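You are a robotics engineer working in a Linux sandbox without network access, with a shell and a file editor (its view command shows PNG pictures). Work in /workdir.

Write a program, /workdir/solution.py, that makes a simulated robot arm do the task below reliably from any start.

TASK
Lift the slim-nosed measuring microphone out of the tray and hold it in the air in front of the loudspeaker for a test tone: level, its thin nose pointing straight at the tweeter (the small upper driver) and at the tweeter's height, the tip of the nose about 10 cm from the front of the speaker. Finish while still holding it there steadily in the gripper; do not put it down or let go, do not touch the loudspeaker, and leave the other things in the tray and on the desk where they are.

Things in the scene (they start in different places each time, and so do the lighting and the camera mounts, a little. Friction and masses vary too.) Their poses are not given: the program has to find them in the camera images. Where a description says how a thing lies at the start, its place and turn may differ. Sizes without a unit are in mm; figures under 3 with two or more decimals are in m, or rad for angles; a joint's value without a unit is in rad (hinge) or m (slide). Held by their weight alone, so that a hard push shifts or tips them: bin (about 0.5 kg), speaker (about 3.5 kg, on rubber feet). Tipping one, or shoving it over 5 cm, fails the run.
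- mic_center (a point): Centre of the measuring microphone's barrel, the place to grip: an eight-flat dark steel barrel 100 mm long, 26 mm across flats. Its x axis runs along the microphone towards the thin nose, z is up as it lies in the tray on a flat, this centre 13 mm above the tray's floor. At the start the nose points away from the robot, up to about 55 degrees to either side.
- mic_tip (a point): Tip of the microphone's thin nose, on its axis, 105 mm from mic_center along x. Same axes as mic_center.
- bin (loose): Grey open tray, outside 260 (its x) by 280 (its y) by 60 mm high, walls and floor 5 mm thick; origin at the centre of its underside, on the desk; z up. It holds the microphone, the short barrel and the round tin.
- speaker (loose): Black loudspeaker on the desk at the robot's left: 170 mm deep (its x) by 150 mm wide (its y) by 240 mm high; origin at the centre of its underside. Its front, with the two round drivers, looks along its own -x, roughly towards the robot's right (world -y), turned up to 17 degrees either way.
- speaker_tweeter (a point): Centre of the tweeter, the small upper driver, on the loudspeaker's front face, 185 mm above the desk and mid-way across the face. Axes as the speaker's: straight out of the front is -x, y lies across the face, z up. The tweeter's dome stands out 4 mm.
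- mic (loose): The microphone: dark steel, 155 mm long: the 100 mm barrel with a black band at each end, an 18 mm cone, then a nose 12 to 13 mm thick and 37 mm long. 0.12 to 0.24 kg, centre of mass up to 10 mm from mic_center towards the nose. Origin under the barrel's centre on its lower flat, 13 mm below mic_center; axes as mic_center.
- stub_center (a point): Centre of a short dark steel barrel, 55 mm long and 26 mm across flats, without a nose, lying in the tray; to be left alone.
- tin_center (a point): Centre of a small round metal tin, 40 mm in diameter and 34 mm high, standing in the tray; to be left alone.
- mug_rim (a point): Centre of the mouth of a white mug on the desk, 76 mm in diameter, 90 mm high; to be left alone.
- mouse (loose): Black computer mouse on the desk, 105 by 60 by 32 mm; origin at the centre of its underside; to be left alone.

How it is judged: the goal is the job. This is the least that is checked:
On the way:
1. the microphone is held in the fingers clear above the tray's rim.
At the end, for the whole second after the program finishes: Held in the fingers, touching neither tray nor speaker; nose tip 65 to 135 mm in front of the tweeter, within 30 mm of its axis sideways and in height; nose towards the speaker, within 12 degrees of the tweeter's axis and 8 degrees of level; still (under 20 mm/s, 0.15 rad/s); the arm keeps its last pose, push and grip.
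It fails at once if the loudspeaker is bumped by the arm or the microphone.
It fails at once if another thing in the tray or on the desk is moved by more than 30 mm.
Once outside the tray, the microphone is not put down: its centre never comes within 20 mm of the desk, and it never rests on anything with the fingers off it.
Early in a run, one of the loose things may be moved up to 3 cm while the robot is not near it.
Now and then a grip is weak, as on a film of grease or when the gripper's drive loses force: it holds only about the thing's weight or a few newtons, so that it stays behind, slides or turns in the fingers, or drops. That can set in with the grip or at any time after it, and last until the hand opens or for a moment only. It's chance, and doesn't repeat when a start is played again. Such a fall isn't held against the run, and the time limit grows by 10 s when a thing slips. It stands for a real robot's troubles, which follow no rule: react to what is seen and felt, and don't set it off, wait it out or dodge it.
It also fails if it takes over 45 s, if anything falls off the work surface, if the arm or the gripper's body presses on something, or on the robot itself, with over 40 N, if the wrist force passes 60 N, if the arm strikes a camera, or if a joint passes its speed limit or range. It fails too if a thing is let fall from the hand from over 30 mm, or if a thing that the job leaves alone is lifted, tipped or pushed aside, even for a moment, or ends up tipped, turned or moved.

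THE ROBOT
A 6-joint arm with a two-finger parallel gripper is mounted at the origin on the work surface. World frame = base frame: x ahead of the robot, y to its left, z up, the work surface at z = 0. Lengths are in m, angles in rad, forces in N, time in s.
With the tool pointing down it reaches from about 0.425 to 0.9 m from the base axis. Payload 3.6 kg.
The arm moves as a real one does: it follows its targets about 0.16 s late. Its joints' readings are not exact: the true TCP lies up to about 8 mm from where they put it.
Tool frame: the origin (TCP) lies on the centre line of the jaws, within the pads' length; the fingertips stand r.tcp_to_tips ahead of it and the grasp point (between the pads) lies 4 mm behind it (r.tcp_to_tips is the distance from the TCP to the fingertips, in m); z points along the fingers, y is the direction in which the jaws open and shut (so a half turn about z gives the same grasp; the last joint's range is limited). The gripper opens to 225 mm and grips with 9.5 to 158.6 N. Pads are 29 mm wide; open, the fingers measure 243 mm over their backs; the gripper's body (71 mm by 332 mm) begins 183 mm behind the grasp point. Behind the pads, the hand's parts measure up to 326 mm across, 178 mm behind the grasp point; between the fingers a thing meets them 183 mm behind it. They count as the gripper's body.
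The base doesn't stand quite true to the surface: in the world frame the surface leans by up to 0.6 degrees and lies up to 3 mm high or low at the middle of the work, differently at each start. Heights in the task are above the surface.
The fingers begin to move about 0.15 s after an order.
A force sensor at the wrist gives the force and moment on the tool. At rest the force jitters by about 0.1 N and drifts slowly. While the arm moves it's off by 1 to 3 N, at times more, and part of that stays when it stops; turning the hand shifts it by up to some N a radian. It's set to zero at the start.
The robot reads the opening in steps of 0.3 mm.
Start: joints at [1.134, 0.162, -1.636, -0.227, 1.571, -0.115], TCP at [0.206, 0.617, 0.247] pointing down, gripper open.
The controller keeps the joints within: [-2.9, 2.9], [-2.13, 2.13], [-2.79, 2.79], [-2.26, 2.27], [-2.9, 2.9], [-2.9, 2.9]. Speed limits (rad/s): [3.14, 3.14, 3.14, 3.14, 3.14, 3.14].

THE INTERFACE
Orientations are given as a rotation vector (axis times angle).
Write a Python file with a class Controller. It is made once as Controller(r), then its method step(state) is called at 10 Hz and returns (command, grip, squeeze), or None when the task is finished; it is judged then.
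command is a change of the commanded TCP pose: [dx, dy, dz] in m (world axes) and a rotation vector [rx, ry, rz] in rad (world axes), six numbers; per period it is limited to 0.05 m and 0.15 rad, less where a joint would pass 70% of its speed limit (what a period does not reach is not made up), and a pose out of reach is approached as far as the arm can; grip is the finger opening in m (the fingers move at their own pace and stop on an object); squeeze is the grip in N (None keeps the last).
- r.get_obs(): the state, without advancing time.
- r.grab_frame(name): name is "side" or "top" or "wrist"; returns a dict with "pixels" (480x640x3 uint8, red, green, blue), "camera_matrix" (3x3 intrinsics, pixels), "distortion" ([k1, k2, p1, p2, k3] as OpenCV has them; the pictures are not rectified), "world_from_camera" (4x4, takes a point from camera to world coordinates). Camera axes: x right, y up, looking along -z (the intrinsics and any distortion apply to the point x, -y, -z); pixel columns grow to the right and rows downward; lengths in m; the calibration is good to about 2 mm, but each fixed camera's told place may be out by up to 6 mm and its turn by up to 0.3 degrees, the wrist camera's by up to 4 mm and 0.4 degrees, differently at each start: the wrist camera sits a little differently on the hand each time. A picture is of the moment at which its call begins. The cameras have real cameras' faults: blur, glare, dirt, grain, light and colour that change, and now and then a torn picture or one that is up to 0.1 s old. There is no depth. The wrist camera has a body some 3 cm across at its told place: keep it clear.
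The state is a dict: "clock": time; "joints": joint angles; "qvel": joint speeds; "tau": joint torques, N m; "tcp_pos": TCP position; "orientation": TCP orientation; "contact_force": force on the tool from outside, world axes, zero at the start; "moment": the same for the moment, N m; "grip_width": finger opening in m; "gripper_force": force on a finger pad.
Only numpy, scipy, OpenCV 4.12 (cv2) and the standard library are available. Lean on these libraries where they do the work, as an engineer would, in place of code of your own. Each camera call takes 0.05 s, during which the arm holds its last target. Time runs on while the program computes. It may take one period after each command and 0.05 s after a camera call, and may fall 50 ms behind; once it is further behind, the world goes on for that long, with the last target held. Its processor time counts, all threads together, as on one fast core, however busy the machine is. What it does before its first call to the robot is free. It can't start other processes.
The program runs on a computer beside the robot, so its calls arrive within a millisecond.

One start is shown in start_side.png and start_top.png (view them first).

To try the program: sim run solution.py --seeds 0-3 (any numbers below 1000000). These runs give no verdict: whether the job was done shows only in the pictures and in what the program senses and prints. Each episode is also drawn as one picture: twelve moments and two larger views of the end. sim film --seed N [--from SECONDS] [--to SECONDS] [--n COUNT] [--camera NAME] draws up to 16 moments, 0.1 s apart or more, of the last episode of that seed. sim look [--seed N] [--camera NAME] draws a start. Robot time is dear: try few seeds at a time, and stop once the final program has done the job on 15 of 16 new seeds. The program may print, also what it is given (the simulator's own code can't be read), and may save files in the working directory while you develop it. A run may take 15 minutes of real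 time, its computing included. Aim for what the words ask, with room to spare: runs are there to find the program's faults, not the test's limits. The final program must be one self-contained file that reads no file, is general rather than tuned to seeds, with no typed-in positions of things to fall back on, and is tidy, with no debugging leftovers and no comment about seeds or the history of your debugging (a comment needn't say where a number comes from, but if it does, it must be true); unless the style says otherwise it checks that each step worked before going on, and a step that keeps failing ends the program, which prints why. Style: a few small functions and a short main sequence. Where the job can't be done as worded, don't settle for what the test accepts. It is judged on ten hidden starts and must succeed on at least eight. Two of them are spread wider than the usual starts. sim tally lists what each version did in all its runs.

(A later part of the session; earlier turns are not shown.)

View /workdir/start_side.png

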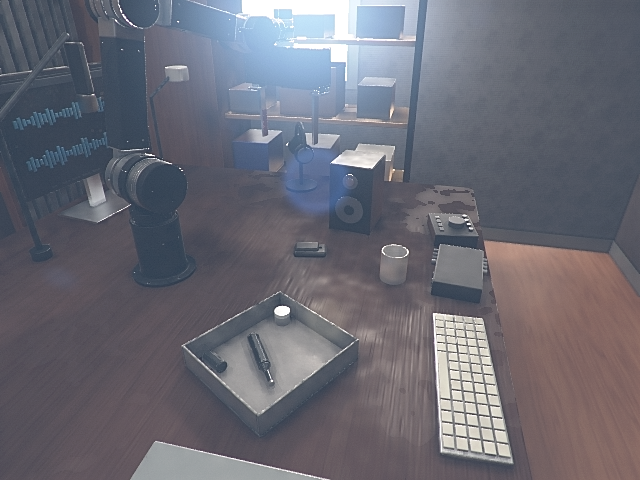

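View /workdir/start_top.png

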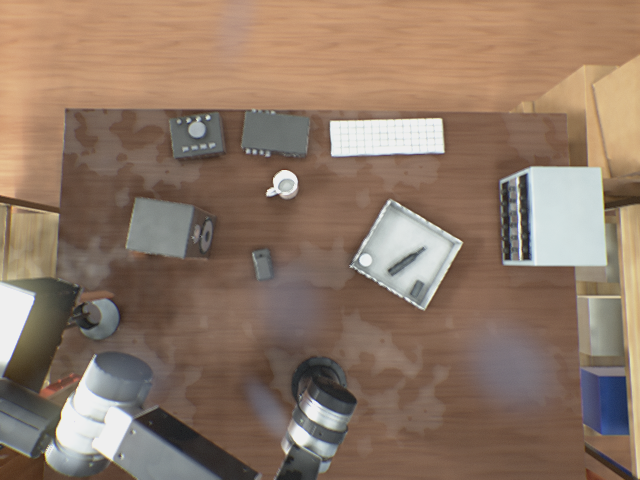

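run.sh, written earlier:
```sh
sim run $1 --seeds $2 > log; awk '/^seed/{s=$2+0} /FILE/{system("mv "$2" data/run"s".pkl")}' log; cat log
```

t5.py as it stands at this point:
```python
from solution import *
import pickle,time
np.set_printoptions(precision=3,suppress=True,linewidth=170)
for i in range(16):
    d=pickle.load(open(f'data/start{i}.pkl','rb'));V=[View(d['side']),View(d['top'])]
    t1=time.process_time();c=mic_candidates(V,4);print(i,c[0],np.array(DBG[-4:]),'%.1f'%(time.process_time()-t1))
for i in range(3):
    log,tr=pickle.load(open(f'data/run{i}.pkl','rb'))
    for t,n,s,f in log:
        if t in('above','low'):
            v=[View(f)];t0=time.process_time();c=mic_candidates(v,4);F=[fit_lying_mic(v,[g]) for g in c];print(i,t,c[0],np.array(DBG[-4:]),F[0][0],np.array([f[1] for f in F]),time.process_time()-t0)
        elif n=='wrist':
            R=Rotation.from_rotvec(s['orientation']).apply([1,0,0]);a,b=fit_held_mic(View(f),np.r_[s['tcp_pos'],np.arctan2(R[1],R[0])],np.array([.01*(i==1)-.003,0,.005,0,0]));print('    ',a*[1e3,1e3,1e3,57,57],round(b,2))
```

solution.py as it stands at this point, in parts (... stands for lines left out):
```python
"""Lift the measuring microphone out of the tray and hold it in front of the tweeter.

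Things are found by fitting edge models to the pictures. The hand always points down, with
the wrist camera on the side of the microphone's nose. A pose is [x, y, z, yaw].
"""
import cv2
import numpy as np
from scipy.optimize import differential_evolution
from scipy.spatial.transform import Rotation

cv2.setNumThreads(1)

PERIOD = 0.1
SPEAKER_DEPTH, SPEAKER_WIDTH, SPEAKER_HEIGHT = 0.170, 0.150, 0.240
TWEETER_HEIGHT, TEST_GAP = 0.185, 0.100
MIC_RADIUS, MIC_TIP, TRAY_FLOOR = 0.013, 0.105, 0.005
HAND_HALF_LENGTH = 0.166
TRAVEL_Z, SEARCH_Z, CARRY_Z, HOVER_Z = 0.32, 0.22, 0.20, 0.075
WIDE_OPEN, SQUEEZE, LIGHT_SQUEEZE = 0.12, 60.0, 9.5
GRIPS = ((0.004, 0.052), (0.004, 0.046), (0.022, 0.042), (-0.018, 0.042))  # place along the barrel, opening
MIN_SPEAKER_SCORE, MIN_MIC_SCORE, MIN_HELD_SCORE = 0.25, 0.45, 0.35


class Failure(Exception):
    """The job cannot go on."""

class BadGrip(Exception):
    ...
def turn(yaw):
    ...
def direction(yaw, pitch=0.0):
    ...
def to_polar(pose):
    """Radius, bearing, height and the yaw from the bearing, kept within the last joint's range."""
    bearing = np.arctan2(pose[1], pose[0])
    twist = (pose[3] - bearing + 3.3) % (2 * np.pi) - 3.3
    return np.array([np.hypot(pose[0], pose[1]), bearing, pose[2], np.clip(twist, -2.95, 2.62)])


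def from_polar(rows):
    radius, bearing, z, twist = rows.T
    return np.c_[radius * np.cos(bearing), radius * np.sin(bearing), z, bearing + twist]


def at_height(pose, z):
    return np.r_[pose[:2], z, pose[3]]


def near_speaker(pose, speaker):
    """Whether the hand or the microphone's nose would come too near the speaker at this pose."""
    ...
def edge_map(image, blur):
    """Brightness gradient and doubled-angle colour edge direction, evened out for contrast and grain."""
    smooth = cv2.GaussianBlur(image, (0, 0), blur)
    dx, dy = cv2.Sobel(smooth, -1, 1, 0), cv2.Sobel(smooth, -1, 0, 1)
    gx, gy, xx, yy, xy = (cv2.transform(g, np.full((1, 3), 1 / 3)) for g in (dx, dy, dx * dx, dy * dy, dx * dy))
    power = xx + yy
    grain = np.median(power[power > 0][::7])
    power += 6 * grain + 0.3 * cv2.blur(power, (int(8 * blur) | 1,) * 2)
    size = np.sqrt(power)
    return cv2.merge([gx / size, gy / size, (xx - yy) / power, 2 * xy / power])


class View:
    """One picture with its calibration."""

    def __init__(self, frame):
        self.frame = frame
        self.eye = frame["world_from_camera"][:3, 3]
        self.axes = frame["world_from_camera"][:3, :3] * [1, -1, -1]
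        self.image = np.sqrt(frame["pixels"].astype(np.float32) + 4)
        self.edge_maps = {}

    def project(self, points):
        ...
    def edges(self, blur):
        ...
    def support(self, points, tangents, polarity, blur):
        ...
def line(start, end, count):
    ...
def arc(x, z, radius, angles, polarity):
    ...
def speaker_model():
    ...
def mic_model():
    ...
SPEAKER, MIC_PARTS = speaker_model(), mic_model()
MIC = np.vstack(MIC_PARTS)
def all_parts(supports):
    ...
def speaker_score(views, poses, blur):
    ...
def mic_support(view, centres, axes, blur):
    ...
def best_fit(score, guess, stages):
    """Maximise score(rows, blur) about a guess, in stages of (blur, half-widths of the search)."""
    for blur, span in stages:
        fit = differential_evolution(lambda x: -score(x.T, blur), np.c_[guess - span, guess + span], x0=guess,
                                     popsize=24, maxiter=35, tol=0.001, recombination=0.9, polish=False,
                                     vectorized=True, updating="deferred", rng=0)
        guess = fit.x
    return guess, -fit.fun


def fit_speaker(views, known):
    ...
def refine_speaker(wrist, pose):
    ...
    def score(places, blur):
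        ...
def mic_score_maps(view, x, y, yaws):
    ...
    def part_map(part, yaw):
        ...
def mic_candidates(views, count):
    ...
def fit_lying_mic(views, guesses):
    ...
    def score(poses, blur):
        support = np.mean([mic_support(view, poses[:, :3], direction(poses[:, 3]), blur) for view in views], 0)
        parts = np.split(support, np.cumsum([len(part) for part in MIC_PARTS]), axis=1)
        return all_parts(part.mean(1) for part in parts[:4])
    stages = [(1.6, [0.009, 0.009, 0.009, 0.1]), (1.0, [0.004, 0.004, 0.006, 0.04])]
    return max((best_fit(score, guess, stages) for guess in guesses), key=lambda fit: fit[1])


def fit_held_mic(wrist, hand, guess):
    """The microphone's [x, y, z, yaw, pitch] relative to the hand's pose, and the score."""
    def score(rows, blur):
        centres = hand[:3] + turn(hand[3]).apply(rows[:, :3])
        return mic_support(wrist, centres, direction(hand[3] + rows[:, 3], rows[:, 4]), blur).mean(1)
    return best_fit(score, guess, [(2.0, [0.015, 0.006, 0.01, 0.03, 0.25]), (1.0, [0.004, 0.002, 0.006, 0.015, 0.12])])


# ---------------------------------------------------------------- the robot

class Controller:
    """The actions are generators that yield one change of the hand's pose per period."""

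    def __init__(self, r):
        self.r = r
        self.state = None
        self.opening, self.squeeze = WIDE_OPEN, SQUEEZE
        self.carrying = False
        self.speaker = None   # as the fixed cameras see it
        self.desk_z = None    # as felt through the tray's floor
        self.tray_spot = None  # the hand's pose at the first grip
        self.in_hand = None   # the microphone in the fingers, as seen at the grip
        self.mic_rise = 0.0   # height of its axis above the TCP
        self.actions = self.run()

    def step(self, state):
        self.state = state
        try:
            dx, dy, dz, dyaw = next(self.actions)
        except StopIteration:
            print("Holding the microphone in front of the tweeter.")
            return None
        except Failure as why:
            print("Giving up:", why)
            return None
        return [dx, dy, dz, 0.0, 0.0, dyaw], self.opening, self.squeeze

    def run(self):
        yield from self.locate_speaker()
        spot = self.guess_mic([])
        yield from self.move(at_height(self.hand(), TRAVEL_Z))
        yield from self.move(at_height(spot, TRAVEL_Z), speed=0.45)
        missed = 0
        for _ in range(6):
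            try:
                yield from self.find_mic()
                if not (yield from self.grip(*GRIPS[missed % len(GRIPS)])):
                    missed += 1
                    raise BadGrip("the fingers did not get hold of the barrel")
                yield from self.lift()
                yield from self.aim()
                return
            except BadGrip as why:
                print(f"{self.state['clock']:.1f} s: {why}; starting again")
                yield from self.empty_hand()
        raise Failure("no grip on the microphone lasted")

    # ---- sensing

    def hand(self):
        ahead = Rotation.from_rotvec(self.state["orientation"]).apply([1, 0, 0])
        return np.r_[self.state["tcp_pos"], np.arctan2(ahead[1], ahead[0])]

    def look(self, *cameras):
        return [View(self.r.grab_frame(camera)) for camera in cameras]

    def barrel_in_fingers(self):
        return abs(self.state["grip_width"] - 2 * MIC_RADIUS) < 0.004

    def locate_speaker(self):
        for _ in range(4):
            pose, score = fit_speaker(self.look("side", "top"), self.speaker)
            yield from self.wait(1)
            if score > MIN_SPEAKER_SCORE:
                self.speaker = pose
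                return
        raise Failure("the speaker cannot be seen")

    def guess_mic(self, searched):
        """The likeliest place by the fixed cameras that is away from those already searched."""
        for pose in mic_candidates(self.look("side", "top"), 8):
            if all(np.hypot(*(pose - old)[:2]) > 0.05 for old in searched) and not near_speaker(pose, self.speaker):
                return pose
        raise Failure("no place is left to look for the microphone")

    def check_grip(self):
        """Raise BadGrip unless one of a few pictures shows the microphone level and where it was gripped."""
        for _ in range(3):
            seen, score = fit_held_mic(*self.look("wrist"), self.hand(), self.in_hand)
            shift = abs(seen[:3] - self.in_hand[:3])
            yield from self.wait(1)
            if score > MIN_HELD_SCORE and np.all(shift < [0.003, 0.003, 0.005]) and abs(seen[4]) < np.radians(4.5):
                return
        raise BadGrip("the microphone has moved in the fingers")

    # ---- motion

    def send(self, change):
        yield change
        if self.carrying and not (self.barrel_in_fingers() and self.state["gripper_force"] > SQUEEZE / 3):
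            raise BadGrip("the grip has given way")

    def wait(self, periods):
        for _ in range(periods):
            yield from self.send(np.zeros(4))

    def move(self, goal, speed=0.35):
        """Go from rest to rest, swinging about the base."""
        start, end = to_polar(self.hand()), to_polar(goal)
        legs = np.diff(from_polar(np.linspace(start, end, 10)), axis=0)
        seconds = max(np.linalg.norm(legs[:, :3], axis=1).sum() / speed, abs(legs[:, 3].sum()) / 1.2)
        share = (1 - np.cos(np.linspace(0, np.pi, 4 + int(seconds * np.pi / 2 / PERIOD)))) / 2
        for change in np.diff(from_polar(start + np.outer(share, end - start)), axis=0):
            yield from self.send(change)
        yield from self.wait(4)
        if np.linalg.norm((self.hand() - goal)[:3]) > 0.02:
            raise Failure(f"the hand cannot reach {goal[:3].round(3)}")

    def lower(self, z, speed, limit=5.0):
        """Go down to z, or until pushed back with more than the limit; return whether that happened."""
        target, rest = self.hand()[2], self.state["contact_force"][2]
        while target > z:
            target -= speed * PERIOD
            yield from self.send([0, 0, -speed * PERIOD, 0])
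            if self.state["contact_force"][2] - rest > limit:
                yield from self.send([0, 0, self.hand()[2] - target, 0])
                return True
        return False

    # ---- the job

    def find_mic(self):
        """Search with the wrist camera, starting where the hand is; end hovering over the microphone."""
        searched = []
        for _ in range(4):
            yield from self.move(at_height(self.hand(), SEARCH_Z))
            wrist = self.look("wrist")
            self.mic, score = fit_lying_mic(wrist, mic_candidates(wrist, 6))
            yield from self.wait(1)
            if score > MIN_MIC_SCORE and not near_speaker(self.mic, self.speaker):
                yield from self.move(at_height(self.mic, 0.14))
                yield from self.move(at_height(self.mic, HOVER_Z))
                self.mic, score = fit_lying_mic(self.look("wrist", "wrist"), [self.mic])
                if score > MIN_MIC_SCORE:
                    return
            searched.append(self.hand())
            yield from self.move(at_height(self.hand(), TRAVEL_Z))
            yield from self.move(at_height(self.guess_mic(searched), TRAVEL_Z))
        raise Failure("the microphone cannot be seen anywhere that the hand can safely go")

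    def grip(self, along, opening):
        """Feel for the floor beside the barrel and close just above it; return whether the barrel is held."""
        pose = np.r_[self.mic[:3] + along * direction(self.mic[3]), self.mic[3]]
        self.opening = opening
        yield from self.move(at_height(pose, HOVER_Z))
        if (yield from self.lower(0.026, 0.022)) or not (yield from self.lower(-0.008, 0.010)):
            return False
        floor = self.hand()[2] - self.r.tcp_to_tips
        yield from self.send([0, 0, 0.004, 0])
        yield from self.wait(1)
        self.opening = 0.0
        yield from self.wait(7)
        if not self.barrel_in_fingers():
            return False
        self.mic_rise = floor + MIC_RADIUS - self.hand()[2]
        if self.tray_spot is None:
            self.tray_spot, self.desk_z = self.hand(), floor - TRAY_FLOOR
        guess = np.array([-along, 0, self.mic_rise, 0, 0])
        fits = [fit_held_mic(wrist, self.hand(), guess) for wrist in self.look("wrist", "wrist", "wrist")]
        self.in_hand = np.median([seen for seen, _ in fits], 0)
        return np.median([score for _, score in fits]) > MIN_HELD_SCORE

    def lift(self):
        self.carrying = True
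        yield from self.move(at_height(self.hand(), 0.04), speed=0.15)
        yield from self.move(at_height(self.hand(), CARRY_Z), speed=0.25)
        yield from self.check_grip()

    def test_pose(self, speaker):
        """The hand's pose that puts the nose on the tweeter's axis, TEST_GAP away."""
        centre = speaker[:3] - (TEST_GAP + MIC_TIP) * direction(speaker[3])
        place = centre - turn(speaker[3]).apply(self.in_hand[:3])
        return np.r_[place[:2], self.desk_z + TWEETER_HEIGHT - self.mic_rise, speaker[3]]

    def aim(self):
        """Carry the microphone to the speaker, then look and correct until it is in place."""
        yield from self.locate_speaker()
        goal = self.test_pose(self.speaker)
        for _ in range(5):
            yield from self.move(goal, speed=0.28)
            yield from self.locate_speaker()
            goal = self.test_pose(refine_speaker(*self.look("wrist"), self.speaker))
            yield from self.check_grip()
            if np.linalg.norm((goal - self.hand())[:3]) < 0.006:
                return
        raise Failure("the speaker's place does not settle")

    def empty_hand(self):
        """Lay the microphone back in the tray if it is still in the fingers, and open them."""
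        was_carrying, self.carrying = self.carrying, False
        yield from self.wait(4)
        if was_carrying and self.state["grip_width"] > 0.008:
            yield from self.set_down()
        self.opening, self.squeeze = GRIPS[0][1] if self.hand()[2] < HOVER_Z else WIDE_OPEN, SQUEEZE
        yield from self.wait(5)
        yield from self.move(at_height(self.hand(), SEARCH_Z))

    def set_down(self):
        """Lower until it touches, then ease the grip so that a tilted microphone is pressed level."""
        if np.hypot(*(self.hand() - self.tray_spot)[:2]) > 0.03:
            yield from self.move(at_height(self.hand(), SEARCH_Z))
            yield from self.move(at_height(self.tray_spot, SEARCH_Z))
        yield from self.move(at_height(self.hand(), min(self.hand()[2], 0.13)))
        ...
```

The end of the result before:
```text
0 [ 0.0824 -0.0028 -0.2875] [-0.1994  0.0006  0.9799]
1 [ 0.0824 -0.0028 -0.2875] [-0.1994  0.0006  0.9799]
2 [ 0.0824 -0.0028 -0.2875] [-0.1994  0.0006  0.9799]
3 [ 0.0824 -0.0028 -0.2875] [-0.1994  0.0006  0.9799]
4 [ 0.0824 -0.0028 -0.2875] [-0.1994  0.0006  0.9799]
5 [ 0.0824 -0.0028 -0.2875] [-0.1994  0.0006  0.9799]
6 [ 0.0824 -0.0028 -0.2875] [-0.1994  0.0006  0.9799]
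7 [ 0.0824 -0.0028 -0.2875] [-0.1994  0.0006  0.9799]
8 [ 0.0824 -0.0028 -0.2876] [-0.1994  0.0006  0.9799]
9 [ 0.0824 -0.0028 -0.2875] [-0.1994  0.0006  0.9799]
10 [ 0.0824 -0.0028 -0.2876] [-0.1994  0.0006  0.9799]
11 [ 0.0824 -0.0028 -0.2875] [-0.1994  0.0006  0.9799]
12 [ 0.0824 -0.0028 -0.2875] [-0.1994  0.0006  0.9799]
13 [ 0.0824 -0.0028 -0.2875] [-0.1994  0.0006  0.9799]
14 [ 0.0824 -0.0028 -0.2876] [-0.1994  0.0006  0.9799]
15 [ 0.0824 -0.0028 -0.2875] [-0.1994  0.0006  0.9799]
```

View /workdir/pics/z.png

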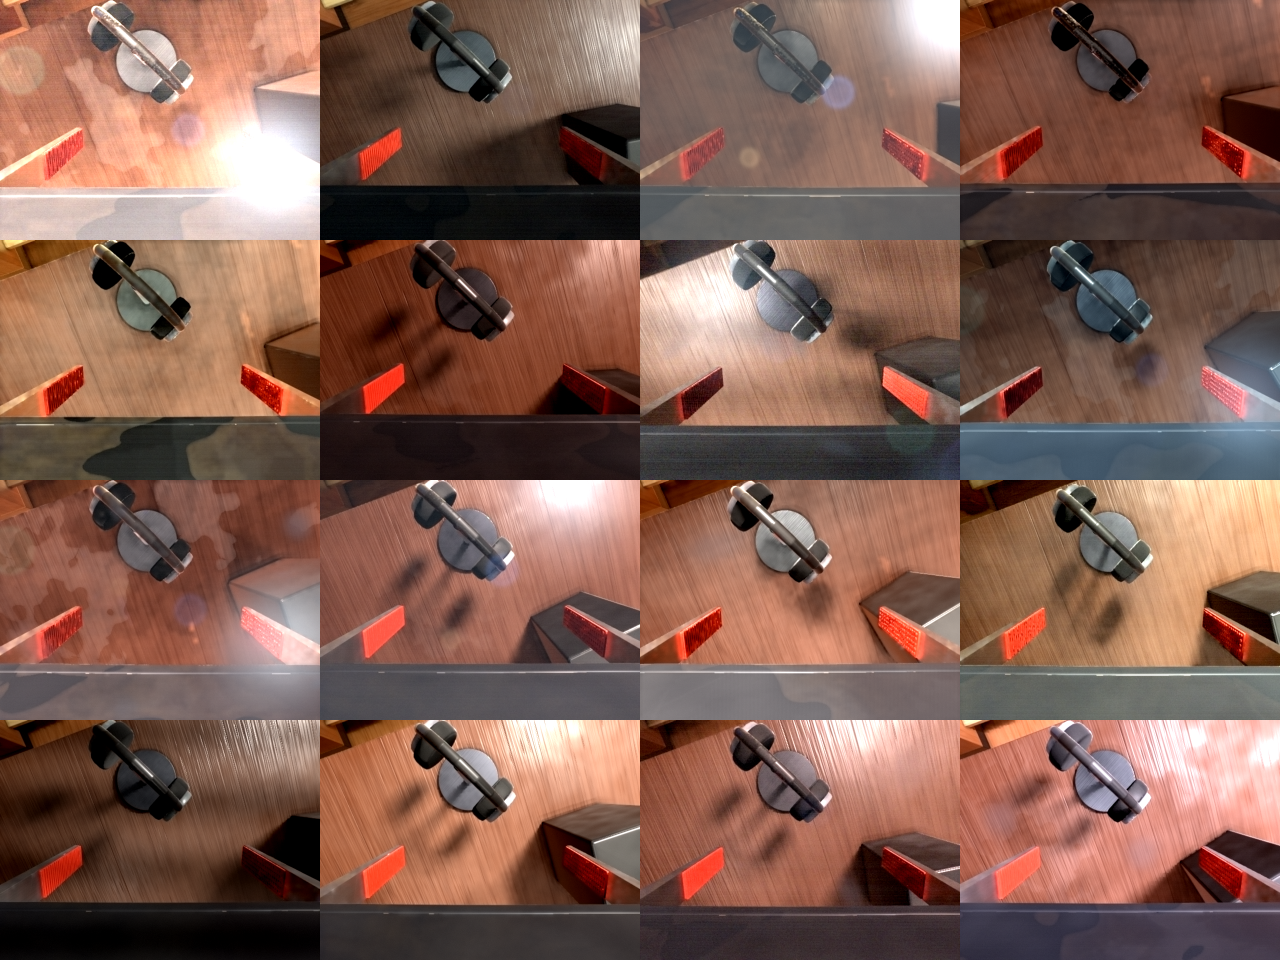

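```bash
cd /workdir; cat > t7.py <<'E'
from solution import *
import pickle,sys
np.set_printoptions(precision=1,suppress=True,linewidth=170)
def fit(wrist,hand,guess,span,w):
    def score(rows, blur):
        centres = hand[:3] + turn(hand[3]).apply(rows[:, :3])
        return mic_support(wrist, centres, direction(hand[3] + rows[:, 3], rows[:, 4]), blur)@w/w.sum()
    return best_fit(score,guess,span)
n=[len(p) for p in MIC_PARTS]
for name,W in (('notail',[1,1,0,1,1]),('notail,cross2',[1,1,0,2,2]),('all',[1,1,1,1,1])):
  w=np.repeat(W,n).astype(float);print(name)
  for i in (0,1,2,4,5):
    log,tr=pickle.load(open(f'data/run{i}.pkl','rb'));ref=None;out=[]
    for t,c,s,f in log:
        if c!='wrist' or abs(s['grip_width']-.026)>.002: continue
        R=Rotation.from_rotvec(s['orientation']).apply([1,0,0]);h=np.r_[s['tcp_pos'],np.arctan2(R[1],R[0])]
        if ref is None:
            ref,sc=fit(View(f),h,np.array([.01*(i==1)-.003,0,.005,0,0]),[(2,[.012,.006,.005,.03,1e-5]),(1,[.003,.002,.003,.015,1e-5])],w)
        a,sc=fit(View(f),h,ref,[(1.5,[.006,.002,1e-5,.015,.25]),(1,[.002,.001,1e-5,.01,.1])],w)
        out.append([(a[0]-ref[0])*1e3,a[4]*57,sc*10])
    print(i,ref*1e3,*np.array(out).T)
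E
python3 t7.py
```

```text
notail
0 [-4.1 -1.3  5.3  3.1  0. ] [-0.1 -0.9 -0.4  0.6  0.3] [-1.8  1.2 -1.   4.8  4.4] [4.8 4.9 6.  5.8 5.5]
1 [10.5  2.1  8.7 22.4  0. ] [-0.   0.   0.3  0.4  0.4] [ 0.7 -0.  -3.3 -2.6 -3.1] [5.1 7.  5.2 6.2 5.7]
2 [-4.4 -1.5  6.  -6.1  0. ] [-0.2  0.  -0.   0.  -0. ] [-0.7 -2.9 -2.5 -2.7 -2.8] [5.4 6.7 6.6 6.4 6.4]
4 [-2.2 -0.8  2.8  8.6 -0. ] [-0.1 -0.1  0.1  0.3  0.3  0.4  0.  -0.  -0.1] [-0.4 -0.3  0.3  0.7 -1.6  2.2 -3.6 -3.  -3. ] [6.1 6.  5.9 6.7 6.8 6.8 6.7 6.7 6.7]
5 [-2.4 -1.9  0.2  2.1 -0. ] [0.1 0.  0.  0.  0.2 0.3 0.  0.  0.1] [ 0.2  0.1  0.1 -0.2  1.4  1.6  0.1  0.3  0.8] [5.7 5.8 5.4 7.  6.1 6.1 6.4 6.4 6.4]
notail,cross2
0 [-4.1 -1.5  2.9  5.1 -0. ] [-0.  -0.2  1.   1.1  0.8] [-0.1 -0.8  7.2  7.3  6.4] [4.5 4.4 5.5 5.5 5.5]
1 [10.4  2.   9.8 21.8  0. ] [0.  0.1 0.4 0.4 0.4] [ 0.1 -0.5 -3.6 -3.2 -3.5] [4.9 6.3 5.  5.9 5.4]
2 [-4.3 -1.6  6.1 -4.8  0. ] [-0.2  0.1  0.2  0.2  0.2] [-0.9 -2.6 -1.8 -2.  -1.4] [5.3 6.1 5.9 5.7 5.8]
4 [-2.1 -0.9  3.5 10.9 -0. ] [ 0.  -0.2 -0.2  0.1  0.6  0.5  0.2  0.1  0.1] [ 0.3 -0.6 -0.5  0.4  2.7  2.5  1.7  1.6  1.5] [5.7 5.6 5.5 6.  6.3 6.3 6.2 6.3 6.2]
5 [-2.4 -1.8  0.3  1.   0. ] [-0.  -0.   0.   0.   0.3  0.3  0.1  0.2  0.3] [-0.1 -0.   0.  -0.1  1.9  2.1  0.6  1.3  2.1] [5.6 5.6 5.4 6.5 5.7 5.7 5.9 5.8 5.9]
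all
0 [-4.  -1.1  7.4  0.4  0. ] [-0.1 -0.9 -0.7 -0.2 -0.4] [-1.6  0.7  1.4 -0.8 -0.5] [5.2 4.8 6.2 5.9 5.7]
1 [10.4  2.2  6.7 21.6 -0. ] [0.1 0.2 0.3 0.4 0.4] [ 1.2  0.7 -3.1 -2.6 -3.1] [5.5 6.5 5.3 6.2 5.7]
2 [-4.4 -1.6  5.5 -4.9 -0. ] [-0.   0.2  0.2  0.2  0.1] [-0.2 -1.8 -1.8 -2.  -2.2] [5.8 6.7 6.9 6.7 6.6]
4 [-2.2 -0.7  3.9  7.8  0. ] [-0.2 -0.2 -0.1  0.3  0.2  0.2  0.1  0.1  0.1] [-0.9 -0.8 -0.8  0.2  1.   0.8  1.   1.   1.1] [6.  6.  5.9 6.5 6.5 6.6 6.5 6.5 6.5]
5 [-2.3 -1.7 -2.9  0.   0. ] [ 0.1  0.2  0.2 -0.3  0.6  0.6  0.1  0.4  0.5] [1.5 1.8 2.7 0.  4.3 4.2 2.3 4.1 4.1] [5.5 5.6 5.2 6.8 6.  6.  6.  6.1 6.1]
```

```bash
cd /workdir; cat > ed.py <<'E'
s=open('solution.py').read()
def between(a,b,new):
    global s
    i=s.index(a);j=s.index(b,i) if b else len(s);s=s[:i]+new+s[j:]
def rep(a,b):
    global s
    assert a in s,a
    s=s.replace(a,b)
rep('''    """One picture with its calibration."""

    def __init__(self, frame):
        self.frame = frame
''','''    """The mean of a few frames from a camera at rest, with its calibration."""

    def __init__(self, frames):
        self.frame = frame = frames[-1]
''')
rep('np.sqrt(frame["pixels"].astype(np.float32) + 4)','np.sqrt(np.mean([f["pixels"] for f in frames], 0, dtype=np.float32) + 4)')
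rep('View(self.r.grab_frame(camera))','View([self.r.grab_frame(camera) for _ in range(3)])')
between('def fit_held_mic','# -------','''def fit_held_mic(wrist, hand, guess, stages):
    """The microphone's [x, y, z, yaw, pitch] relative to the hand's pose, and the score."""
    def score(rows, blur):
        centres = hand[:3] + turn(hand[3]).apply(rows[:, :3])
        return mic_support(wrist, centres, direction(hand[3] + rows[:, 3], rows[:, 4]), blur).mean(1)
    return best_fit(score, guess, stages)


''')
between('class Controller:',None,'''class Controller:
    """The actions are generators that yield one change of the hand's pose per period."""

    def __init__(self, r):
        self.r = r
        self.state = None
        self.opening, self.squeeze = WIDE_OPEN, SQUEEZE
        self.carrying = False
        self.speaker = None    # as the fixed cameras see it
        self.desk_z = None     # as felt through the tray's floor
        self.tray_spot = None  # the hand's pose at the first grip
        self.in_hand = None    # the microphone in the fingers, as seen at the grip
        self.mic_rise = None   # the height of its axis above the TCP, as felt
        self.actions = self.run()

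    def step(self, state):
        self.state = state
        try:
            dx, dy, dz, dyaw = next(self.actions)
        except StopIteration:
            print("Holding the microphone in front of the tweeter.")
            return None
        except Failure as why:
            print("Giving up:", why)
            return None
        return [dx, dy, dz, 0.0, 0.0, dyaw], self.opening, self.squeeze

    def run(self):
        yield from self.locate_speaker()
        yield from self.go_to_likely_place([])
        missed = 0
        for _ in range(5):
            try:
                mic = yield from self.find_mic()
                if not (yield from self.grip(mic, *GRIPS[missed % len(GRIPS)])):
                    missed += 1
                    raise BadGrip("the fingers did not get hold of the barrel")
                yield from self.lift()
                yield from self.aim()
                return
            except BadGrip as why:
                print(f"At {self.state['clock']:.1f} s {why}.")
                yield from self.empty_hand()
        raise Failure("no grip on the microphone lasted")

    # ---- sensing

    def hand(self):
        ahead = Rotation.from_rotvec(self.state["orientation"]).apply([1, 0, 0])
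        return np.r_[self.state["tcp_pos"], np.arctan2(ahead[1], ahead[0])]

    def look(self, *cameras):
        return [View([self.r.grab_frame(camera) for _ in range(3)]) for camera in cameras]

    def barrel_in_fingers(self):
        return abs(self.state["grip_width"] - 2 * MIC_RADIUS) < 0.004

    def locate_speaker(self):
        for _ in range(4):
            pose, score = fit_speaker(self.look("side", "top"), self.speaker)
            yield from self.wait(1)
            if score > MIN_SPEAKER_SCORE:
                self.speaker = pose
                return
        raise Failure("the speaker cannot be seen")

    def check_grip(self):
        """Raise BadGrip unless the microphone is seen level and where it was gripped; it can only have sunk."""
        stages = [(1.5, [0.008, 0.002, 0.005, 0.015, 0.3]), (1.0, [0.002, 0.001, 0.001, 0.01, 0.08])]
        for _ in range(2):
            seen, score = fit_held_mic(*self.look("wrist"), self.hand(), self.in_hand - [0, 0, 0.005, 0, 0], stages)
            along, _, sunk, _, pitch = abs(seen - self.in_hand)
            yield from self.wait(1)
            if score > MIN_HELD_SCORE and along < 0.003 and sunk < 0.006 and pitch < np.radians(6):
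                return
        raise BadGrip("the microphone has moved in the fingers")

    # ---- motion

    def send(self, change):
        yield change
        if self.carrying and not (self.barrel_in_fingers() and self.state["gripper_force"] > SQUEEZE / 3):
            raise BadGrip("the grip has given way")

    def wait(self, periods):
        for _ in range(periods):
            yield from self.send(np.zeros(4))

    def move(self, *waypoints, speed=0.3):
        """Go through the waypoints and come to rest at the last."""
        for change in np.diff(plan_path([self.hand(), *waypoints], speed), axis=0):
            yield from self.send(change)
        yield from self.wait(3)
        if np.linalg.norm((self.hand() - waypoints[-1])[:3]) > 0.02:
            raise Failure(f"the hand cannot reach {waypoints[-1][:3].round(3)}")

    def lower(self, z, speed, limit=5.0):
        """Go down to z, or until pushed back with more than the limit; return whether that happened."""
        target, rest = self.hand()[2], self.state["contact_force"][2]
        while target > z:
            target -= speed * PERIOD
            yield from self.send([0, 0, -speed * PERIOD, 0])
            if self.state["contact_force"][2] - rest > limit:
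                yield from self.send([0, 0, self.hand()[2] - target, 0])
                return True
        return False

    # ---- the job

    def go_to_likely_place(self, searched):
        """Travel to where the fixed cameras suggest the microphone is, leaving out the places searched."""
        for pose in mic_candidates(self.look("side", "top"), 8):
            if all(np.hypot(*(pose - old)[:2]) > 0.05 for old in searched) and not near_speaker(pose, self.speaker):
                yield from self.move(at_height(self.hand(), TRAVEL_Z), at_height(pose, TRAVEL_Z),
                                     at_height(pose, SEARCH_Z), speed=0.45)
                return
        raise Failure("no place is left to look for the microphone")

    def find_mic(self):
        """Search with the wrist camera, first where the hand is; return its pose, hovering over it."""
        searched = []
        for _ in range(4):
            wrist = self.look("wrist")
            mic, score = fit_lying_mic(wrist, mic_candidates(wrist, 8))
            if score > MIN_MIC_SCORE and not near_speaker(mic, self.speaker):
                yield from self.move(at_height(mic, 0.17), at_height(mic, HOVER_Z))
                mic, score = fit_lying_mic(self.look("wrist"), [mic])
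                if score > MIN_MIC_SCORE:
                    return mic
            searched.append(self.hand())
            yield from self.go_to_likely_place(searched)
        raise Failure("the microphone cannot be seen anywhere that the hand can safely go")

    def grip(self, mic, along, opening):
        """Feel for the floor beside the barrel and close just above it; return whether the barrel is held."""
        self.opening = opening
        yield from self.move(at_height(mic + np.r_[along * direction(mic[3]), 0], HOVER_Z))
        if (yield from self.lower(0.026, 0.022)) or not (yield from self.lower(-0.008, 0.010)):
            return False
        floor = self.hand()[2] - self.r.tcp_to_tips
        yield from self.send([0, 0, 0.004, 0])
        self.opening = 0.0
        yield from self.wait(7)
        if not self.barrel_in_fingers():
            return False
        self.mic_rise = floor + MIC_RADIUS - self.hand()[2]
        if self.tray_spot is None:
            self.tray_spot, self.desk_z = self.hand(), floor - TRAY_FLOOR
        level = [(2.0, [0.012, 0.006, 0.004, 0.03, 0]), (1.0, [0.003, 0.002, 0.002, 0.015, 0])]
        self.in_hand, score = fit_held_mic(*self.look("wrist"), self.hand(),
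                                           np.array([-along, 0, self.mic_rise, 0, 0]), level)
        return score > MIN_HELD_SCORE

    def lift(self):
        self.carrying = True
        yield from self.move(at_height(self.hand(), CARRY_Z), speed=0.2)
        yield from self.check_grip()

    def test_pose(self, speaker):
        """The hand's pose that puts the nose on the tweeter's axis, TEST_GAP away."""
        centre = speaker[:3] - (TEST_GAP + MIC_TIP) * direction(speaker[3])
        place = centre - turn(speaker[3]).apply(self.in_hand[:3])
        return np.r_[place[:2], self.desk_z + TWEETER_HEIGHT - self.mic_rise, speaker[3]]

    def aim(self):
        """Carry the microphone to the speaker, then look and correct until it is in place."""
        yield from self.locate_speaker()
        yield from self.move(self.test_pose(self.speaker))
        yield from self.locate_speaker()
        for _ in range(5):
            goal = self.test_pose(refine_speaker(*self.look("wrist"), self.speaker))
            yield from self.check_grip()
            if np.linalg.norm((goal - self.hand())[:3]) < 0.005:
                return
            yield from self.move(goal)
        raise Failure("the speaker's place does not settle")

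    def empty_hand(self):
        """Lay the microphone back in the tray if it is still in the fingers, open them and rise."""
        was_carrying, self.carrying = self.carrying, False
        yield from self.wait(4)
        if was_carrying and self.state["grip_width"] > 0.008:
            yield from self.set_down()
        self.opening, self.squeeze = GRIPS[0][1], SQUEEZE
        yield from self.wait(3)
        yield from self.move(at_height(self.hand(), SEARCH_Z))

    def set_down(self):
        """Lower with a light grip, so that the tray's floor presses a tilted microphone level."""
        if np.hypot(*(self.hand() - self.tray_spot)[:2]) > 0.03:
            yield from self.move(at_height(self.hand(), SEARCH_Z), at_height(self.tray_spot, SEARCH_Z))
        if self.state["grip_width"] > 0.008:
            yield from self.move(at_height(self.hand(), min(self.hand()[2], 0.125)))
            self.squeeze = LIGHT_SQUEEZE
            yield from self.lower(self.tray_spot[2] + 0.007, 0.05, limit=15.0)
            yield from self.wait(2)
''')
between('def from_polar','def at_height','''def plan_path(poses, speed):
    """One pose per period through the given ones, swinging about the base, with soft ends and corners."""
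    corners = np.array([to_polar(pose) for pose in poses])
    radius, bearing, z, twist = np.vstack([np.linspace(a, b, 20) for a, b in zip(corners, corners[1:])]).T
    path = np.c_[radius * np.cos(bearing), radius * np.sin(bearing), z, bearing + twist]
    legs = np.diff(path, axis=0)
    seconds = np.maximum(np.linalg.norm(legs[:, :3], axis=1) / speed, abs(legs[:, 3]) / TURN_SPEED)
    times = np.r_[0, np.cumsum(seconds)]
    ticks = np.arange(-2, times[-1] / PERIOD + 3) * PERIOD
    path = np.transpose([np.interp(ticks, times, column) for column in path.T])
    return gaussian_filter1d(path, 1.3, axis=0, mode="nearest", radius=2)


''')
rep('from scipy.optimize','from scipy.ndimage import gaussian_filter1d\nfrom scipy.optimize')
rep('PERIOD = 0.1\n','PERIOD, TURN_SPEED = 0.1, 1.2\n')
rep('0.12, 60.0, 9.5','0.08, 60.0, 12.0')
rep('((0.004, 0.052), (0.004, 0.046), (0.022, 0.042), (-0.018, 0.042))','((0.0, 0.052), (0.0, 0.042), (-0.022, 0.042), (0.018, 0.042))')
rep('np.c_[guess - span, guess + span], x0=guess,','np.c_[guess - span, guess + span], x0=guess,')
open('solution.py','w').write(s)
h=open('harness.txt').read()
h=h.replace("LOG.append((s.state['clock'],n,s.state,v.frame))","LOG.append((s.state['clock'],n,s.state,dict(v.frame,pixels=(v.image**2-3.5).astype(np.uint8))))")
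h=h.replace("st['clock']>44 and len(TR)%20==0","(st['clock']>42 and len(TR)%20==0)")
h=h.replace("o if name!='mic_candidates' else o[0],'cpu %.2f'%(time.process_time()-t))","*(o if isinstance(o,tuple) else [o[0]] if isinstance(o,list) else [o]))").replace("print('%.1f'%TR","name=='mic_candidates' or print('%.1f'%TR")
open('harness.txt','w').write(h)
E
python3 ed.py; cat > t8.py <<'E'
from solution import *
import pickle
for i in (0,5):
    log,tr=pickle.load(open(f'data/run{i}.pkl','rb'))
    t,c,s,f=log[-3];R=Rotation.from_rotvec(s['orientation']).apply([1,0,0]);h=np.r_[s['tcp_pos'],np.arctan2(R[1],R[0])]
    print(c,fit_held_mic(View([f]),h,np.array([0,0,.005,0,0]),[(2.0, [0.012, 0.006, 0.004, 0.03, 0]), (1.0, [0.003, 0.002, 0.002, 0.015, 0])]))
np.set_printoptions(precision=3,suppress=True)
a=np.array([.2,.62,.247,1.25]);b=np.array([.5,-.2,.32,-1])
p=plan_path([a,at_height(a,.32),b,at_height(b,.22)],.45);print(p, abs(np.diff(p,axis=0)).max(0))
print(plan_path([a,a],.3))
E
python3 t8.py
```

```text
wrist (array([-0.00421504, -0.00113149,  0.00799611,  0.01532256,  0.        ]), np.float64(0.5797479245811701))
wrist (array([-0.00289168, -0.00151785,  0.01097484, -0.00621388,  0.        ]), np.float64(0.5625682092633926))
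[[ 0.2    0.62   0.247  1.25 ]
 [ 0.2    0.62   0.251  1.25 ]
 [ 0.202  0.619  0.265  1.246]
 [ 0.209  0.615  0.286  1.229]
 [ 0.227  0.606  0.306  1.185]
 [ 0.257  0.589  0.317  1.113]
 [ 0.292  0.567  0.32   1.023]
 [ 0.329  0.541  0.32   0.927]
 [ 0.363  0.512  0.32   0.83 ]
 [ 0.396  0.481  0.32   0.732]
 [ 0.426  0.448  0.32   0.633]
 [ 0.454  0.413  0.32   0.534]
 [ 0.479  0.375  0.32   0.434]
 [ 0.5    0.336  0.32   0.333]
 [ 0.519  0.296  0.32   0.231]
 [ 0.535  0.254  0.32   0.128]
 [ 0.548  0.211  0.32   0.025]
 [ 0.558  0.167  0.32  -0.08 ]
 [ 0.564  0.123  0.32  -0.185]
 [ 0.566  0.078  0.32  -0.291]
 [ 0.565  0.033  0.32  -0.399]
 [ 0.561 -0.011  0.32  -0.507]
 [ 0.552 -0.055  0.32  -0.617]
 [ 0.541 -0.099  0.32  -0.727]
 [ 0.527 -0.139  0.317 -0.832]
 [ 0.514 -0.17   0.307 -0.918]
 [ 0.505 -0.19   0.285 -0.972]
 [ 0.501 -0.198  0.257 -0.995]
 [ 0.5   -0.2    0.234 -1.   ]
 [ 0.5   -0.2    0.223 -1.   ]
 [ 0.5   -0.2    0.22  -1.   ]] [0.036 0.045 0.028 0.111]
[[0.2   0.62  0.247 1.25 ]
 [0.2   0.62  0.247 1.25 ]
 [0.2   0.62  0.247 1.25 ]
 [0.2   0.62  0.247 1.25 ]
 [0.2   0.62  0.247 1.25 ]]
```

```bash
cd /workdir; cat solution.py harness.txt > dev.py; sh run.sh dev.py 6-11
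```

```text
seed 6: ran (33.73 s, 7.58 s of it while the program computed)
  peaks (forces smoothed over 0.04 s; joint_speed as a share of its limit): {'wrist_N': 7.3, 'joint_speed': 0.54}
  printed:
    0.0 fit_speaker [0.4533 0.3808 0.0025 1.5533] 0.5806389898335671
    4.4 fit_lying_mic [ 0.4032 -0.0752  0.0326  1.6286] 0.5823463574989581
    7.7 fit_lying_mic [ 0.4143 -0.0761  0.0269  1.6433] 0.3316932764685566
    13.1 fit_lying_mic [ 0.7849  0.291   0.0302 -1.6849] 0.26534563138714296
    17.9 fit_lying_mic [ 0.4018 -0.074   0.0289  1.6282] 0.573693481948307
    21.6 fit_lying_mic [ 0.4132 -0.0754  0.0167  1.6118] 0.3120559424862037
    27.3 fit_lying_mic [ 0.6281  0.3601  0.0163 -0.9683] 0.38360565971366267
    Giving up: the microphone cannot be seen anywhere that the hand can safely go
    END 31.9833 [ 0.518  -0.0725  0.2198 -0.263 ] None None 0.08008 0.0
    FILE /workdir/data/t1ff25c8f.pkl
seed 7: ran (21.77 s, 2.12 s of it while the program computed)
  peaks (forces smoothed over 0.04 s; joint_speed as a share of its limit): {'wrist_N': 39.44, 'joint_speed': 0.33}
  printed:
    0.0 fit_speaker [0.5269 0.4161 0.0071 1.8674] 0.7022458944423609
    5.0 fit_lying_mic [ 0.4411 -0.1961  0.0196  0.2974] 0.7769719212180272
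    7.4 fit_lying_mic [ 0.4418 -0.197   0.0175  0.2961] 0.7924549144345542
    13.3 fit_held_mic [-0.0006 -0.      0.0071  0.0057  0.    ] 0.6381507934226344
    15.1 fit_held_mic [-0.0005 -0.0004  0.008   0.0073 -0.0279] 0.6884970873361453
    15.4 fit_speaker [0.5126 0.408  0.0079 1.8676] 0.7101164710555025
    18.0 fit_speaker [0.5126 0.408  0.0079 1.8676] 0.6687803061806834
    18.4 refine_speaker [0.5079 0.414  0.0079 1.8676]
    18.4 fit_held_mic [-0.0008 -0.0003  0.0056  0.0069 -0.0258] 0.6094268525484949
    19.6 refine_speaker [0.5098 0.4146 0.0079 1.8676]
    19.6 fit_held_mic [-0.0008  0.0008  0.0056  0.006  -0.0241] 0.595959860417578
    Holding the microphone in front of the tweeter.
    END 20.0167 [0.5678 0.2186 0.1775 1.8679] -0.002321697024425153 0.005283122913059117 0.025740000000000002 59.9998573679477
    FILE /workdir/data/taf0090cb.pkl
seed 8: ran (20.78 s, 1.23 s of it while the program computed)
  peaks (forces smoothed over 0.04 s; joint_speed as a share of its limit): {'wrist_N': 34.68, 'joint_speed': 0.35}
  printed:
    0.0 fit_speaker [ 0.466   0.4246 -0.0072  1.6305] 0.6994724271581599
    4.5 fit_lying_mic [ 0.4188 -0.1201  0.015  -0.2408] 0.8213938302616509
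    6.3 fit_lying_mic [ 0.4194 -0.1213  0.0172 -0.2388] 0.7993861704946348
    12.1 fit_held_mic [ 0.0016  0.0002  0.0076 -0.0213  0.    ] 0.6792376045810266
    13.9 fit_held_mic [ 0.0021  0.0005  0.008  -0.0343 -0.0793] 0.6695050091689659
    14.2 fit_speaker [ 0.4823  0.4269 -0.0062  1.6406] 0.6935236298789581
    17.0 fit_speaker [ 0.4823  0.4269 -0.0062  1.6406] 0.5760747217322133
    17.4 refine_speaker [ 0.474   0.4306 -0.0062  1.6406]
    17.4 fit_held_mic [ 0.0016  0.0003  0.0067 -0.026  -0.0419] 0.6361326468694541
    18.6 refine_speaker [ 0.474   0.4305 -0.0062  1.6406]
    18.6 fit_held_mic [ 0.0014  0.0007  0.0067 -0.0296 -0.0392] 0.6392982660068406
    Holding the microphone in front of the tweeter.
    END 19.0333 [0.489  0.2246 0.1781 1.6408] -0.001995300800804049 0.005109315148172788 0.025740000000000002 59.102758410089166
    FILE /workdir/data/te5ebc820.pkl
seed 9: ran (21.28 s, 2.03 s of it while the program computed)
  peaks (forces smoothed over 0.04 s; joint_speed as a share of its limit): {'wrist_N': 26.91, 'joint_speed': 0.28}
  printed:
    0.0 fit_speaker [0.4025 0.3538 0.     1.698 ] 0.5300872816302467
    4.8 fit_lying_mic [ 0.5858 -0.1195  0.0175  0.6546] 0.7607959011971032
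    7.1 fit_lying_mic [ 0.5857 -0.1207  0.0173  0.6549] 0.7725516103320018
    13.1 fit_held_mic [-0.002  -0.0023  0.0075  0.0138  0.    ] 0.6221517728020748
    14.9 fit_held_mic [-0.0022 -0.0028  0.0082  0.0139 -0.0037] 0.7475541389236847
    15.2 fit_speaker [0.4223 0.3616 0.0002 1.6498] 0.33543946313575895
    17.4 fit_speaker [0.4223 0.3616 0.0002 1.6498] 0.4249394172117772
    17.9 refine_speaker [0.417  0.3662 0.0002 1.6498]
    17.9 fit_held_mic [-0.0021 -0.0024  0.0067  0.0144 -0.022 ] 0.7150867221773498
    19.1 refine_speaker [0.4179 0.3663 0.0002 1.6498]
    19.1 fit_held_mic [-0.0021 -0.0021  0.0066  0.0127 -0.0247] 0.718828178010881
    Holding the microphone in front of the tweeter.
    END 19.5333 [0.431  0.1637 0.177  1.65  ] -0.002890292938130195 0.005188647242771727 0.025740000000000002 59.67832945520058
    FILE /workdir/data/tb0b25ec9.pkl
seed 10: ran (21.41 s, 1.16 s of it while the program computed)
  peaks (forces smoothed over 0.04 s; joint_speed as a share of its limit): {'wrist_N': 32.5, 'joint_speed': 0.3}
  printed:
    0.0 fit_speaker [0.4593 0.3894 0.0129 1.8201] 0.7242284870738456
    4.8 fit_lying_mic [ 0.4699 -0.2924  0.0202 -0.4095] 0.7193861071391882
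    6.8 fit_lying_mic [ 0.4703 -0.2941  0.016  -0.4098] 0.712732699485375
    12.5 fit_held_mic [0.0007 0.0024 0.0053 0.0029 0.    ] 0.6489741246914491
    14.4 fit_held_mic [0.0011 0.002  0.0059 0.0065 0.0004] 0.6668180968715913
    14.6 fit_speaker [0.466  0.3695 0.0127 1.8296] 0.547106985643611
    17.7 fit_speaker [0.466  0.3695 0.0127 1.8296] 0.6221529324812924
    18.1 refine_speaker [0.4542 0.3724 0.0127 1.8296]
    18.1 fit_held_mic [0.0007 0.0024 0.0055 0.0037 0.0221] 0.6410250579938293
    19.3 refine_speaker [0.4566 0.3735 0.0127 1.8296]
    19.3 fit_held_mic [0.0006 0.0022 0.0056 0.0042 0.0192] 0.6271544308919046
    Holding the microphone in front of the tweeter.
    END 19.6583 [0.5096 0.1743 0.1785 1.8298] -0.0015647283114967525 0.0052193723914991715 0.025740000000000002 59.9996193847619
    FILE /workdir/data/tdc089133.pkl
seed 11: ran (21.1 s, 1.45 s of it while the program computed)
  peaks (forces smoothed over 0.04 s; joint_speed as a share of its limit): {'wrist_N': 32.19, 'joint_speed': 0.33}
  printed:
    0.0 fit_speaker [ 0.4941  0.3833 -0.0002  1.6017] 0.4871770265265236
    4.7 fit_lying_mic [ 0.4371 -0.2111  0.0111 -1.2263] 0.7804821605847615
    6.8 fit_lying_mic [ 0.4384 -0.2124  0.0125 -1.2178] 0.7986741448732693
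    12.8 fit_held_mic [ 0.0025 -0.0025  0.0043  0.0129  0.    ] 0.6695556152715452
    14.7 fit_held_mic [ 0.0029 -0.0022  0.0051  0.0084  0.0086] 0.6910059979806343
    14.9 fit_speaker [ 0.4847  0.4093 -0.0012  1.6355] 0.31983088567944035
    18.5 fit_speaker [ 0.4847  0.4093 -0.0012  1.6355] 0.36495835600730453
    18.9 refine_speaker [ 0.4843  0.4082 -0.0012  1.6355]
    18.9 fit_held_mic [ 0.0025 -0.0026  0.0053  0.0027  0.0295] 0.621975357307949
    Holding the microphone in front of the tweeter.
    END 19.35 [0.4956 0.202  0.1756 1.6355] -0.004397203044050712 0.004985270784372432 0.025740000000000002 59.83807279262692
    FILE /workdir/data/t7b279861.pkl
seed 6 drawn, picture: /workdir/pics/film_31_6.png
seed 7 drawn, picture: /workdir/pics/film_31_7.png
seed 8 drawn, picture: /workdir/pics/film_31_8.png
seed 9 drawn, picture: /workdir/pics/film_31_9.png
seed 10 drawn, picture: /workdir/pics/film_31_10.png
seed 11 drawn, picture: /workdir/pics/film_31_11.png
6 run
```

```bash
cd /workdir; cat > t9.py <<'E'
from solution import *
import pickle
np.set_printoptions(precision=3,suppress=True,linewidth=200)
log,tr=pickle.load(open('data/run6.pkl','rb'));ims=[]
for t,c,s,f in [l for l in log if l[1]=='wrist'][:2]+[log[-3]]:
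    v=View([f]);im=(v.image*16)[...,::-1].clip(0,255).astype(np.uint8).copy()
    for g in mic_candidates([v],8):
        p,sc=fit_lying_mic([v],[g]);su=mic_support(v,p[None,:3],direction(p[None,3]),1.0)[0]
        print(t,g,p,round(sc,2),np.array([x.mean() for x in np.split(su,np.cumsum([len(q) for q in MIC_PARTS])[:-1])]))
        for u,w in zip(*v.project(turn(p[3]).apply(MIC[::2,:3])+p[:3])): cv2.circle(im,(int(u),int(w)),1,(0,255,0),-1)
    print(fit_lying_mic([v],[np.array([.521,-.065,.018,-.23])]))
    ims.append(im)
cv2.imwrite('pics/z.png',np.hstack(ims))
for i in (7,8):
    log,tr=pickle.load(open(f'data/run{i}.pkl','rb'))
    for s in tr:
        if s['tcp_pos'][2]<.016: print(round(s['clock'],2),s['tcp_pos'][2].round(4),s['contact_force'].round(1),round(s['grip_width'],4),round(s['gripper_force'],1))
E
python3 t9.py
```

View /workdir/pics/z.png

```text
4.4083 [ 0.398 -0.072  0.018  1.658] [ 0.403 -0.075  0.032  1.629] 0.58 [ 0.558  0.499  0.728  0.683 -0.203]
4.4083 [ 0.268 -0.368  0.018  1.396] [ 0.277 -0.36   0.032  1.406] 0.31 [ 0.562  0.351  0.     0.422 -0.237]
4.4083 [ 0.778  0.152  0.018 -1.658] [ 0.775  0.147  0.017 -1.646] 0.41 [0.482 0.291 0.611 0.376 0.065]
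4.4083 [ 0.518 -0.064  0.018 -0.262] [ 0.521 -0.064  0.02  -0.238] 0.55 [ 0.854  0.398  0.43   0.549 -0.009]
4.4083 [ 0.6    0.038  0.018 -3.054] [ 0.6    0.031  0.021 -3.105] 0.45 [ 0.253  0.6    0.805  0.384 -0.308]
4.4083 [ 0.412  0.046  0.018 -0.436] [ 0.414  0.044  0.015 -0.416] 0.39 [ 0.359  0.37   0.723  0.282 -0.404]
4.4083 [0.772 0.096 0.018 1.484] [0.77  0.097 0.016 1.464] 0.3 [ 0.329  0.368  0.039  0.643 -0.032]
4.4083 [ 0.566 -0.074  0.018  2.88 ] [ 0.566 -0.081  0.022  2.92 ] 0.33 [ 0.355  0.289  0.292  0.452 -0.224]
(array([ 0.521, -0.064,  0.02 , -0.238]), np.float64(0.5532185170700644))
7.65 [ 0.526 -0.064  0.018 -0.262] [ 0.518 -0.062  0.029 -0.226] 0.66 [0.768 0.667 0.553 0.556 0.073]
7.65 [ 0.574 -0.076  0.018  2.88 ] [ 0.572 -0.077  0.01   2.931] 0.46 [ 0.507  0.485  0.4    0.408 -0.219]
7.65 [ 0.46  -0.072  0.018 -1.222] [ 0.458 -0.066  0.028 -1.246] 0.41 [0.276 0.428 0.725 0.421 0.085]
7.65 [ 0.632 -0.156  0.018 -3.054] [ 0.624 -0.156  0.024 -3.086] 0.24 [ 0.383  0.411 -0.003  0.155  0.028]
7.65 [ 0.492 -0.072  0.018 -0.087] [ 0.494 -0.071  0.017 -0.084] 0.33 [ 0.403  0.287  0.384  0.256 -0.275]
7.65 [ 0.428 -0.126  0.018  1.571] [ 0.433 -0.12   0.019  1.628] 0.27 [ 0.189  0.199  0.683  0.352 -0.203]
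7.65 [ 0.418 -0.092  0.018 -1.658] [ 0.424 -0.088  0.024 -1.748] 0.29 [ 0.162  0.408  0.242  0.495 -0.34 ]
7.65 [ 0.404  0.064  0.018 -1.484] [ 0.409  0.074  0.01  -1.548] 0.31 [0.454 0.554 0.    0.238 0.214]
(array([ 0.518, -0.062,  0.029, -0.226]), np.float64(0.6580023750093218))
31.9833 [ 0.398 -0.072  0.018  1.658] [ 0.402 -0.074  0.031  1.627] 0.57 [ 0.522  0.513  0.725  0.647 -0.151]
31.9833 [ 0.268 -0.366  0.018  1.396] [ 0.275 -0.359  0.03   1.399] 0.31 [ 0.552  0.359  0.     0.406 -0.233]
31.9833 [ 0.776  0.152  0.018 -1.658] [ 0.776  0.148  0.017 -1.651] 0.42 [0.452 0.348 0.651 0.357 0.116]
31.9833 [ 0.518 -0.064  0.018 -0.262] [ 0.521 -0.065  0.021 -0.233] 0.56 [ 0.853  0.383  0.489  0.589 -0.01 ]
31.9833 [ 0.6    0.038  0.018 -3.054] [ 0.6    0.036  0.027 -3.079] 0.44 [ 0.339  0.588  0.705  0.237 -0.487]
31.9833 [ 0.412  0.046  0.018 -0.436] [ 0.415  0.044  0.015 -0.412] 0.4 [ 0.432  0.3    0.725  0.344 -0.414]
31.9833 [0.772 0.096 0.018 1.484] [0.764 0.087 0.033 1.476] 0.33 [ 0.357  0.267  0.169  0.685 -0.159]
31.9833 [ 0.566 -0.074  0.018  2.88 ] [ 0.567 -0.076  0.03   2.911] 0.39 [ 0.359  0.532  0.336  0.277 -0.14 ]
(array([ 0.521, -0.064,  0.021, -0.234]), np.float64(0.5645954058961082))
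11.77 0.0158 [ 0.1 -0.7  0. ] 0.0521 0.0
11.87 0.0148 [-0.3 -0.2  0.2] 0.0521 0.0
11.97 0.0138 [ 0.1 -0.2  0.1] 0.0521 0.0
12.07 0.0128 [-0.  -0.5  0.3] 0.0521 0.0
12.17 0.0118 [ 0.1 -0.3  0.3] 0.0521 0.0
12.27 0.0108 [-0.2 -0.1  1.5] 0.0521 1.1
12.37 0.0107 [-6.3  3.7 23.5] 0.0521 11.6
12.47 0.0107 [-8.7  5.  35.5] 0.0521 17.7
12.57 0.0107 [-7.8  5.1 36. ] 0.0521 17.9
12.67 0.0108 [ 6.2 -2.1 18.8] 0.0521 9.3
12.77 0.0106 [-6.2 10.3 38.3] 0.0492 19.7
12.87 0.0105 [-3.9 10.6 31.8] 0.0375 16.5
12.97 0.0104 [-1.8  5.7 27.7] 0.0257 70.8
13.07 0.0104 [-1.   5.1 28.1] 0.0257 70.9
13.17 0.0104 [-1.   5.2 28.4] 0.0257 70.9
13.27 0.0104 [-1.   5.1 28.1] 0.0257 70.9
13.52 0.0104 [ 6.4  1.  16.2] 0.0257 69.3
13.62 0.0105 [ 2.9 -2.2  2. ] 0.0257 62.2
13.72 0.0127 [-1.5  0.4 -5.7] 0.0257 60.0
10.7 0.0158 [-0.1  1.2  0.4] 0.0521 0.0
10.8 0.0148 [0.  1.1 0.5] 0.0521 0.0
10.9 0.0138 [-0.1  1.   0.1] 0.0521 0.0
11.0 0.0128 [-0.1  1.1  0.4] 0.0521 0.0
11.1 0.0118 [-0.1  1.1  0.2] 0.0521 0.0
11.2 0.0111 [-5.5  4.1 16.8] 0.0521 8.4
11.3 0.011 [-7.1  5.4 29.1] 0.0521 14.3
11.4 0.011 [-6.3  5.7 30.6] 0.0521 15.0
11.5 0.0111 [ 6.4  0.2 15.9] 0.0521 7.6
11.6 0.011 [ 3.4  8.7 23.4] 0.0492 11.6
11.7 0.0109 [ 2.3  9.  25.3] 0.0375 12.5
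11.8 0.0109 [ 1.5  5.4 24.1] 0.0257 66.7
11.9 0.0109 [ 1.6  5.8 24.3] 0.0257 66.7
12.0 0.0109 [ 1.7  5.8 24.4] 0.0257 66.7
12.1 0.0109 [ 1.6  5.7 24.4] 0.0257 66.7
12.35 0.0109 [ 5.5  1.4 16.4] 0.0257 66.1
12.45 0.011 [ 3.5 -1.3  4.2] 0.0257 61.7
12.55 0.0134 [-1.1  1.7 -5. ] 0.0257 59.1
```

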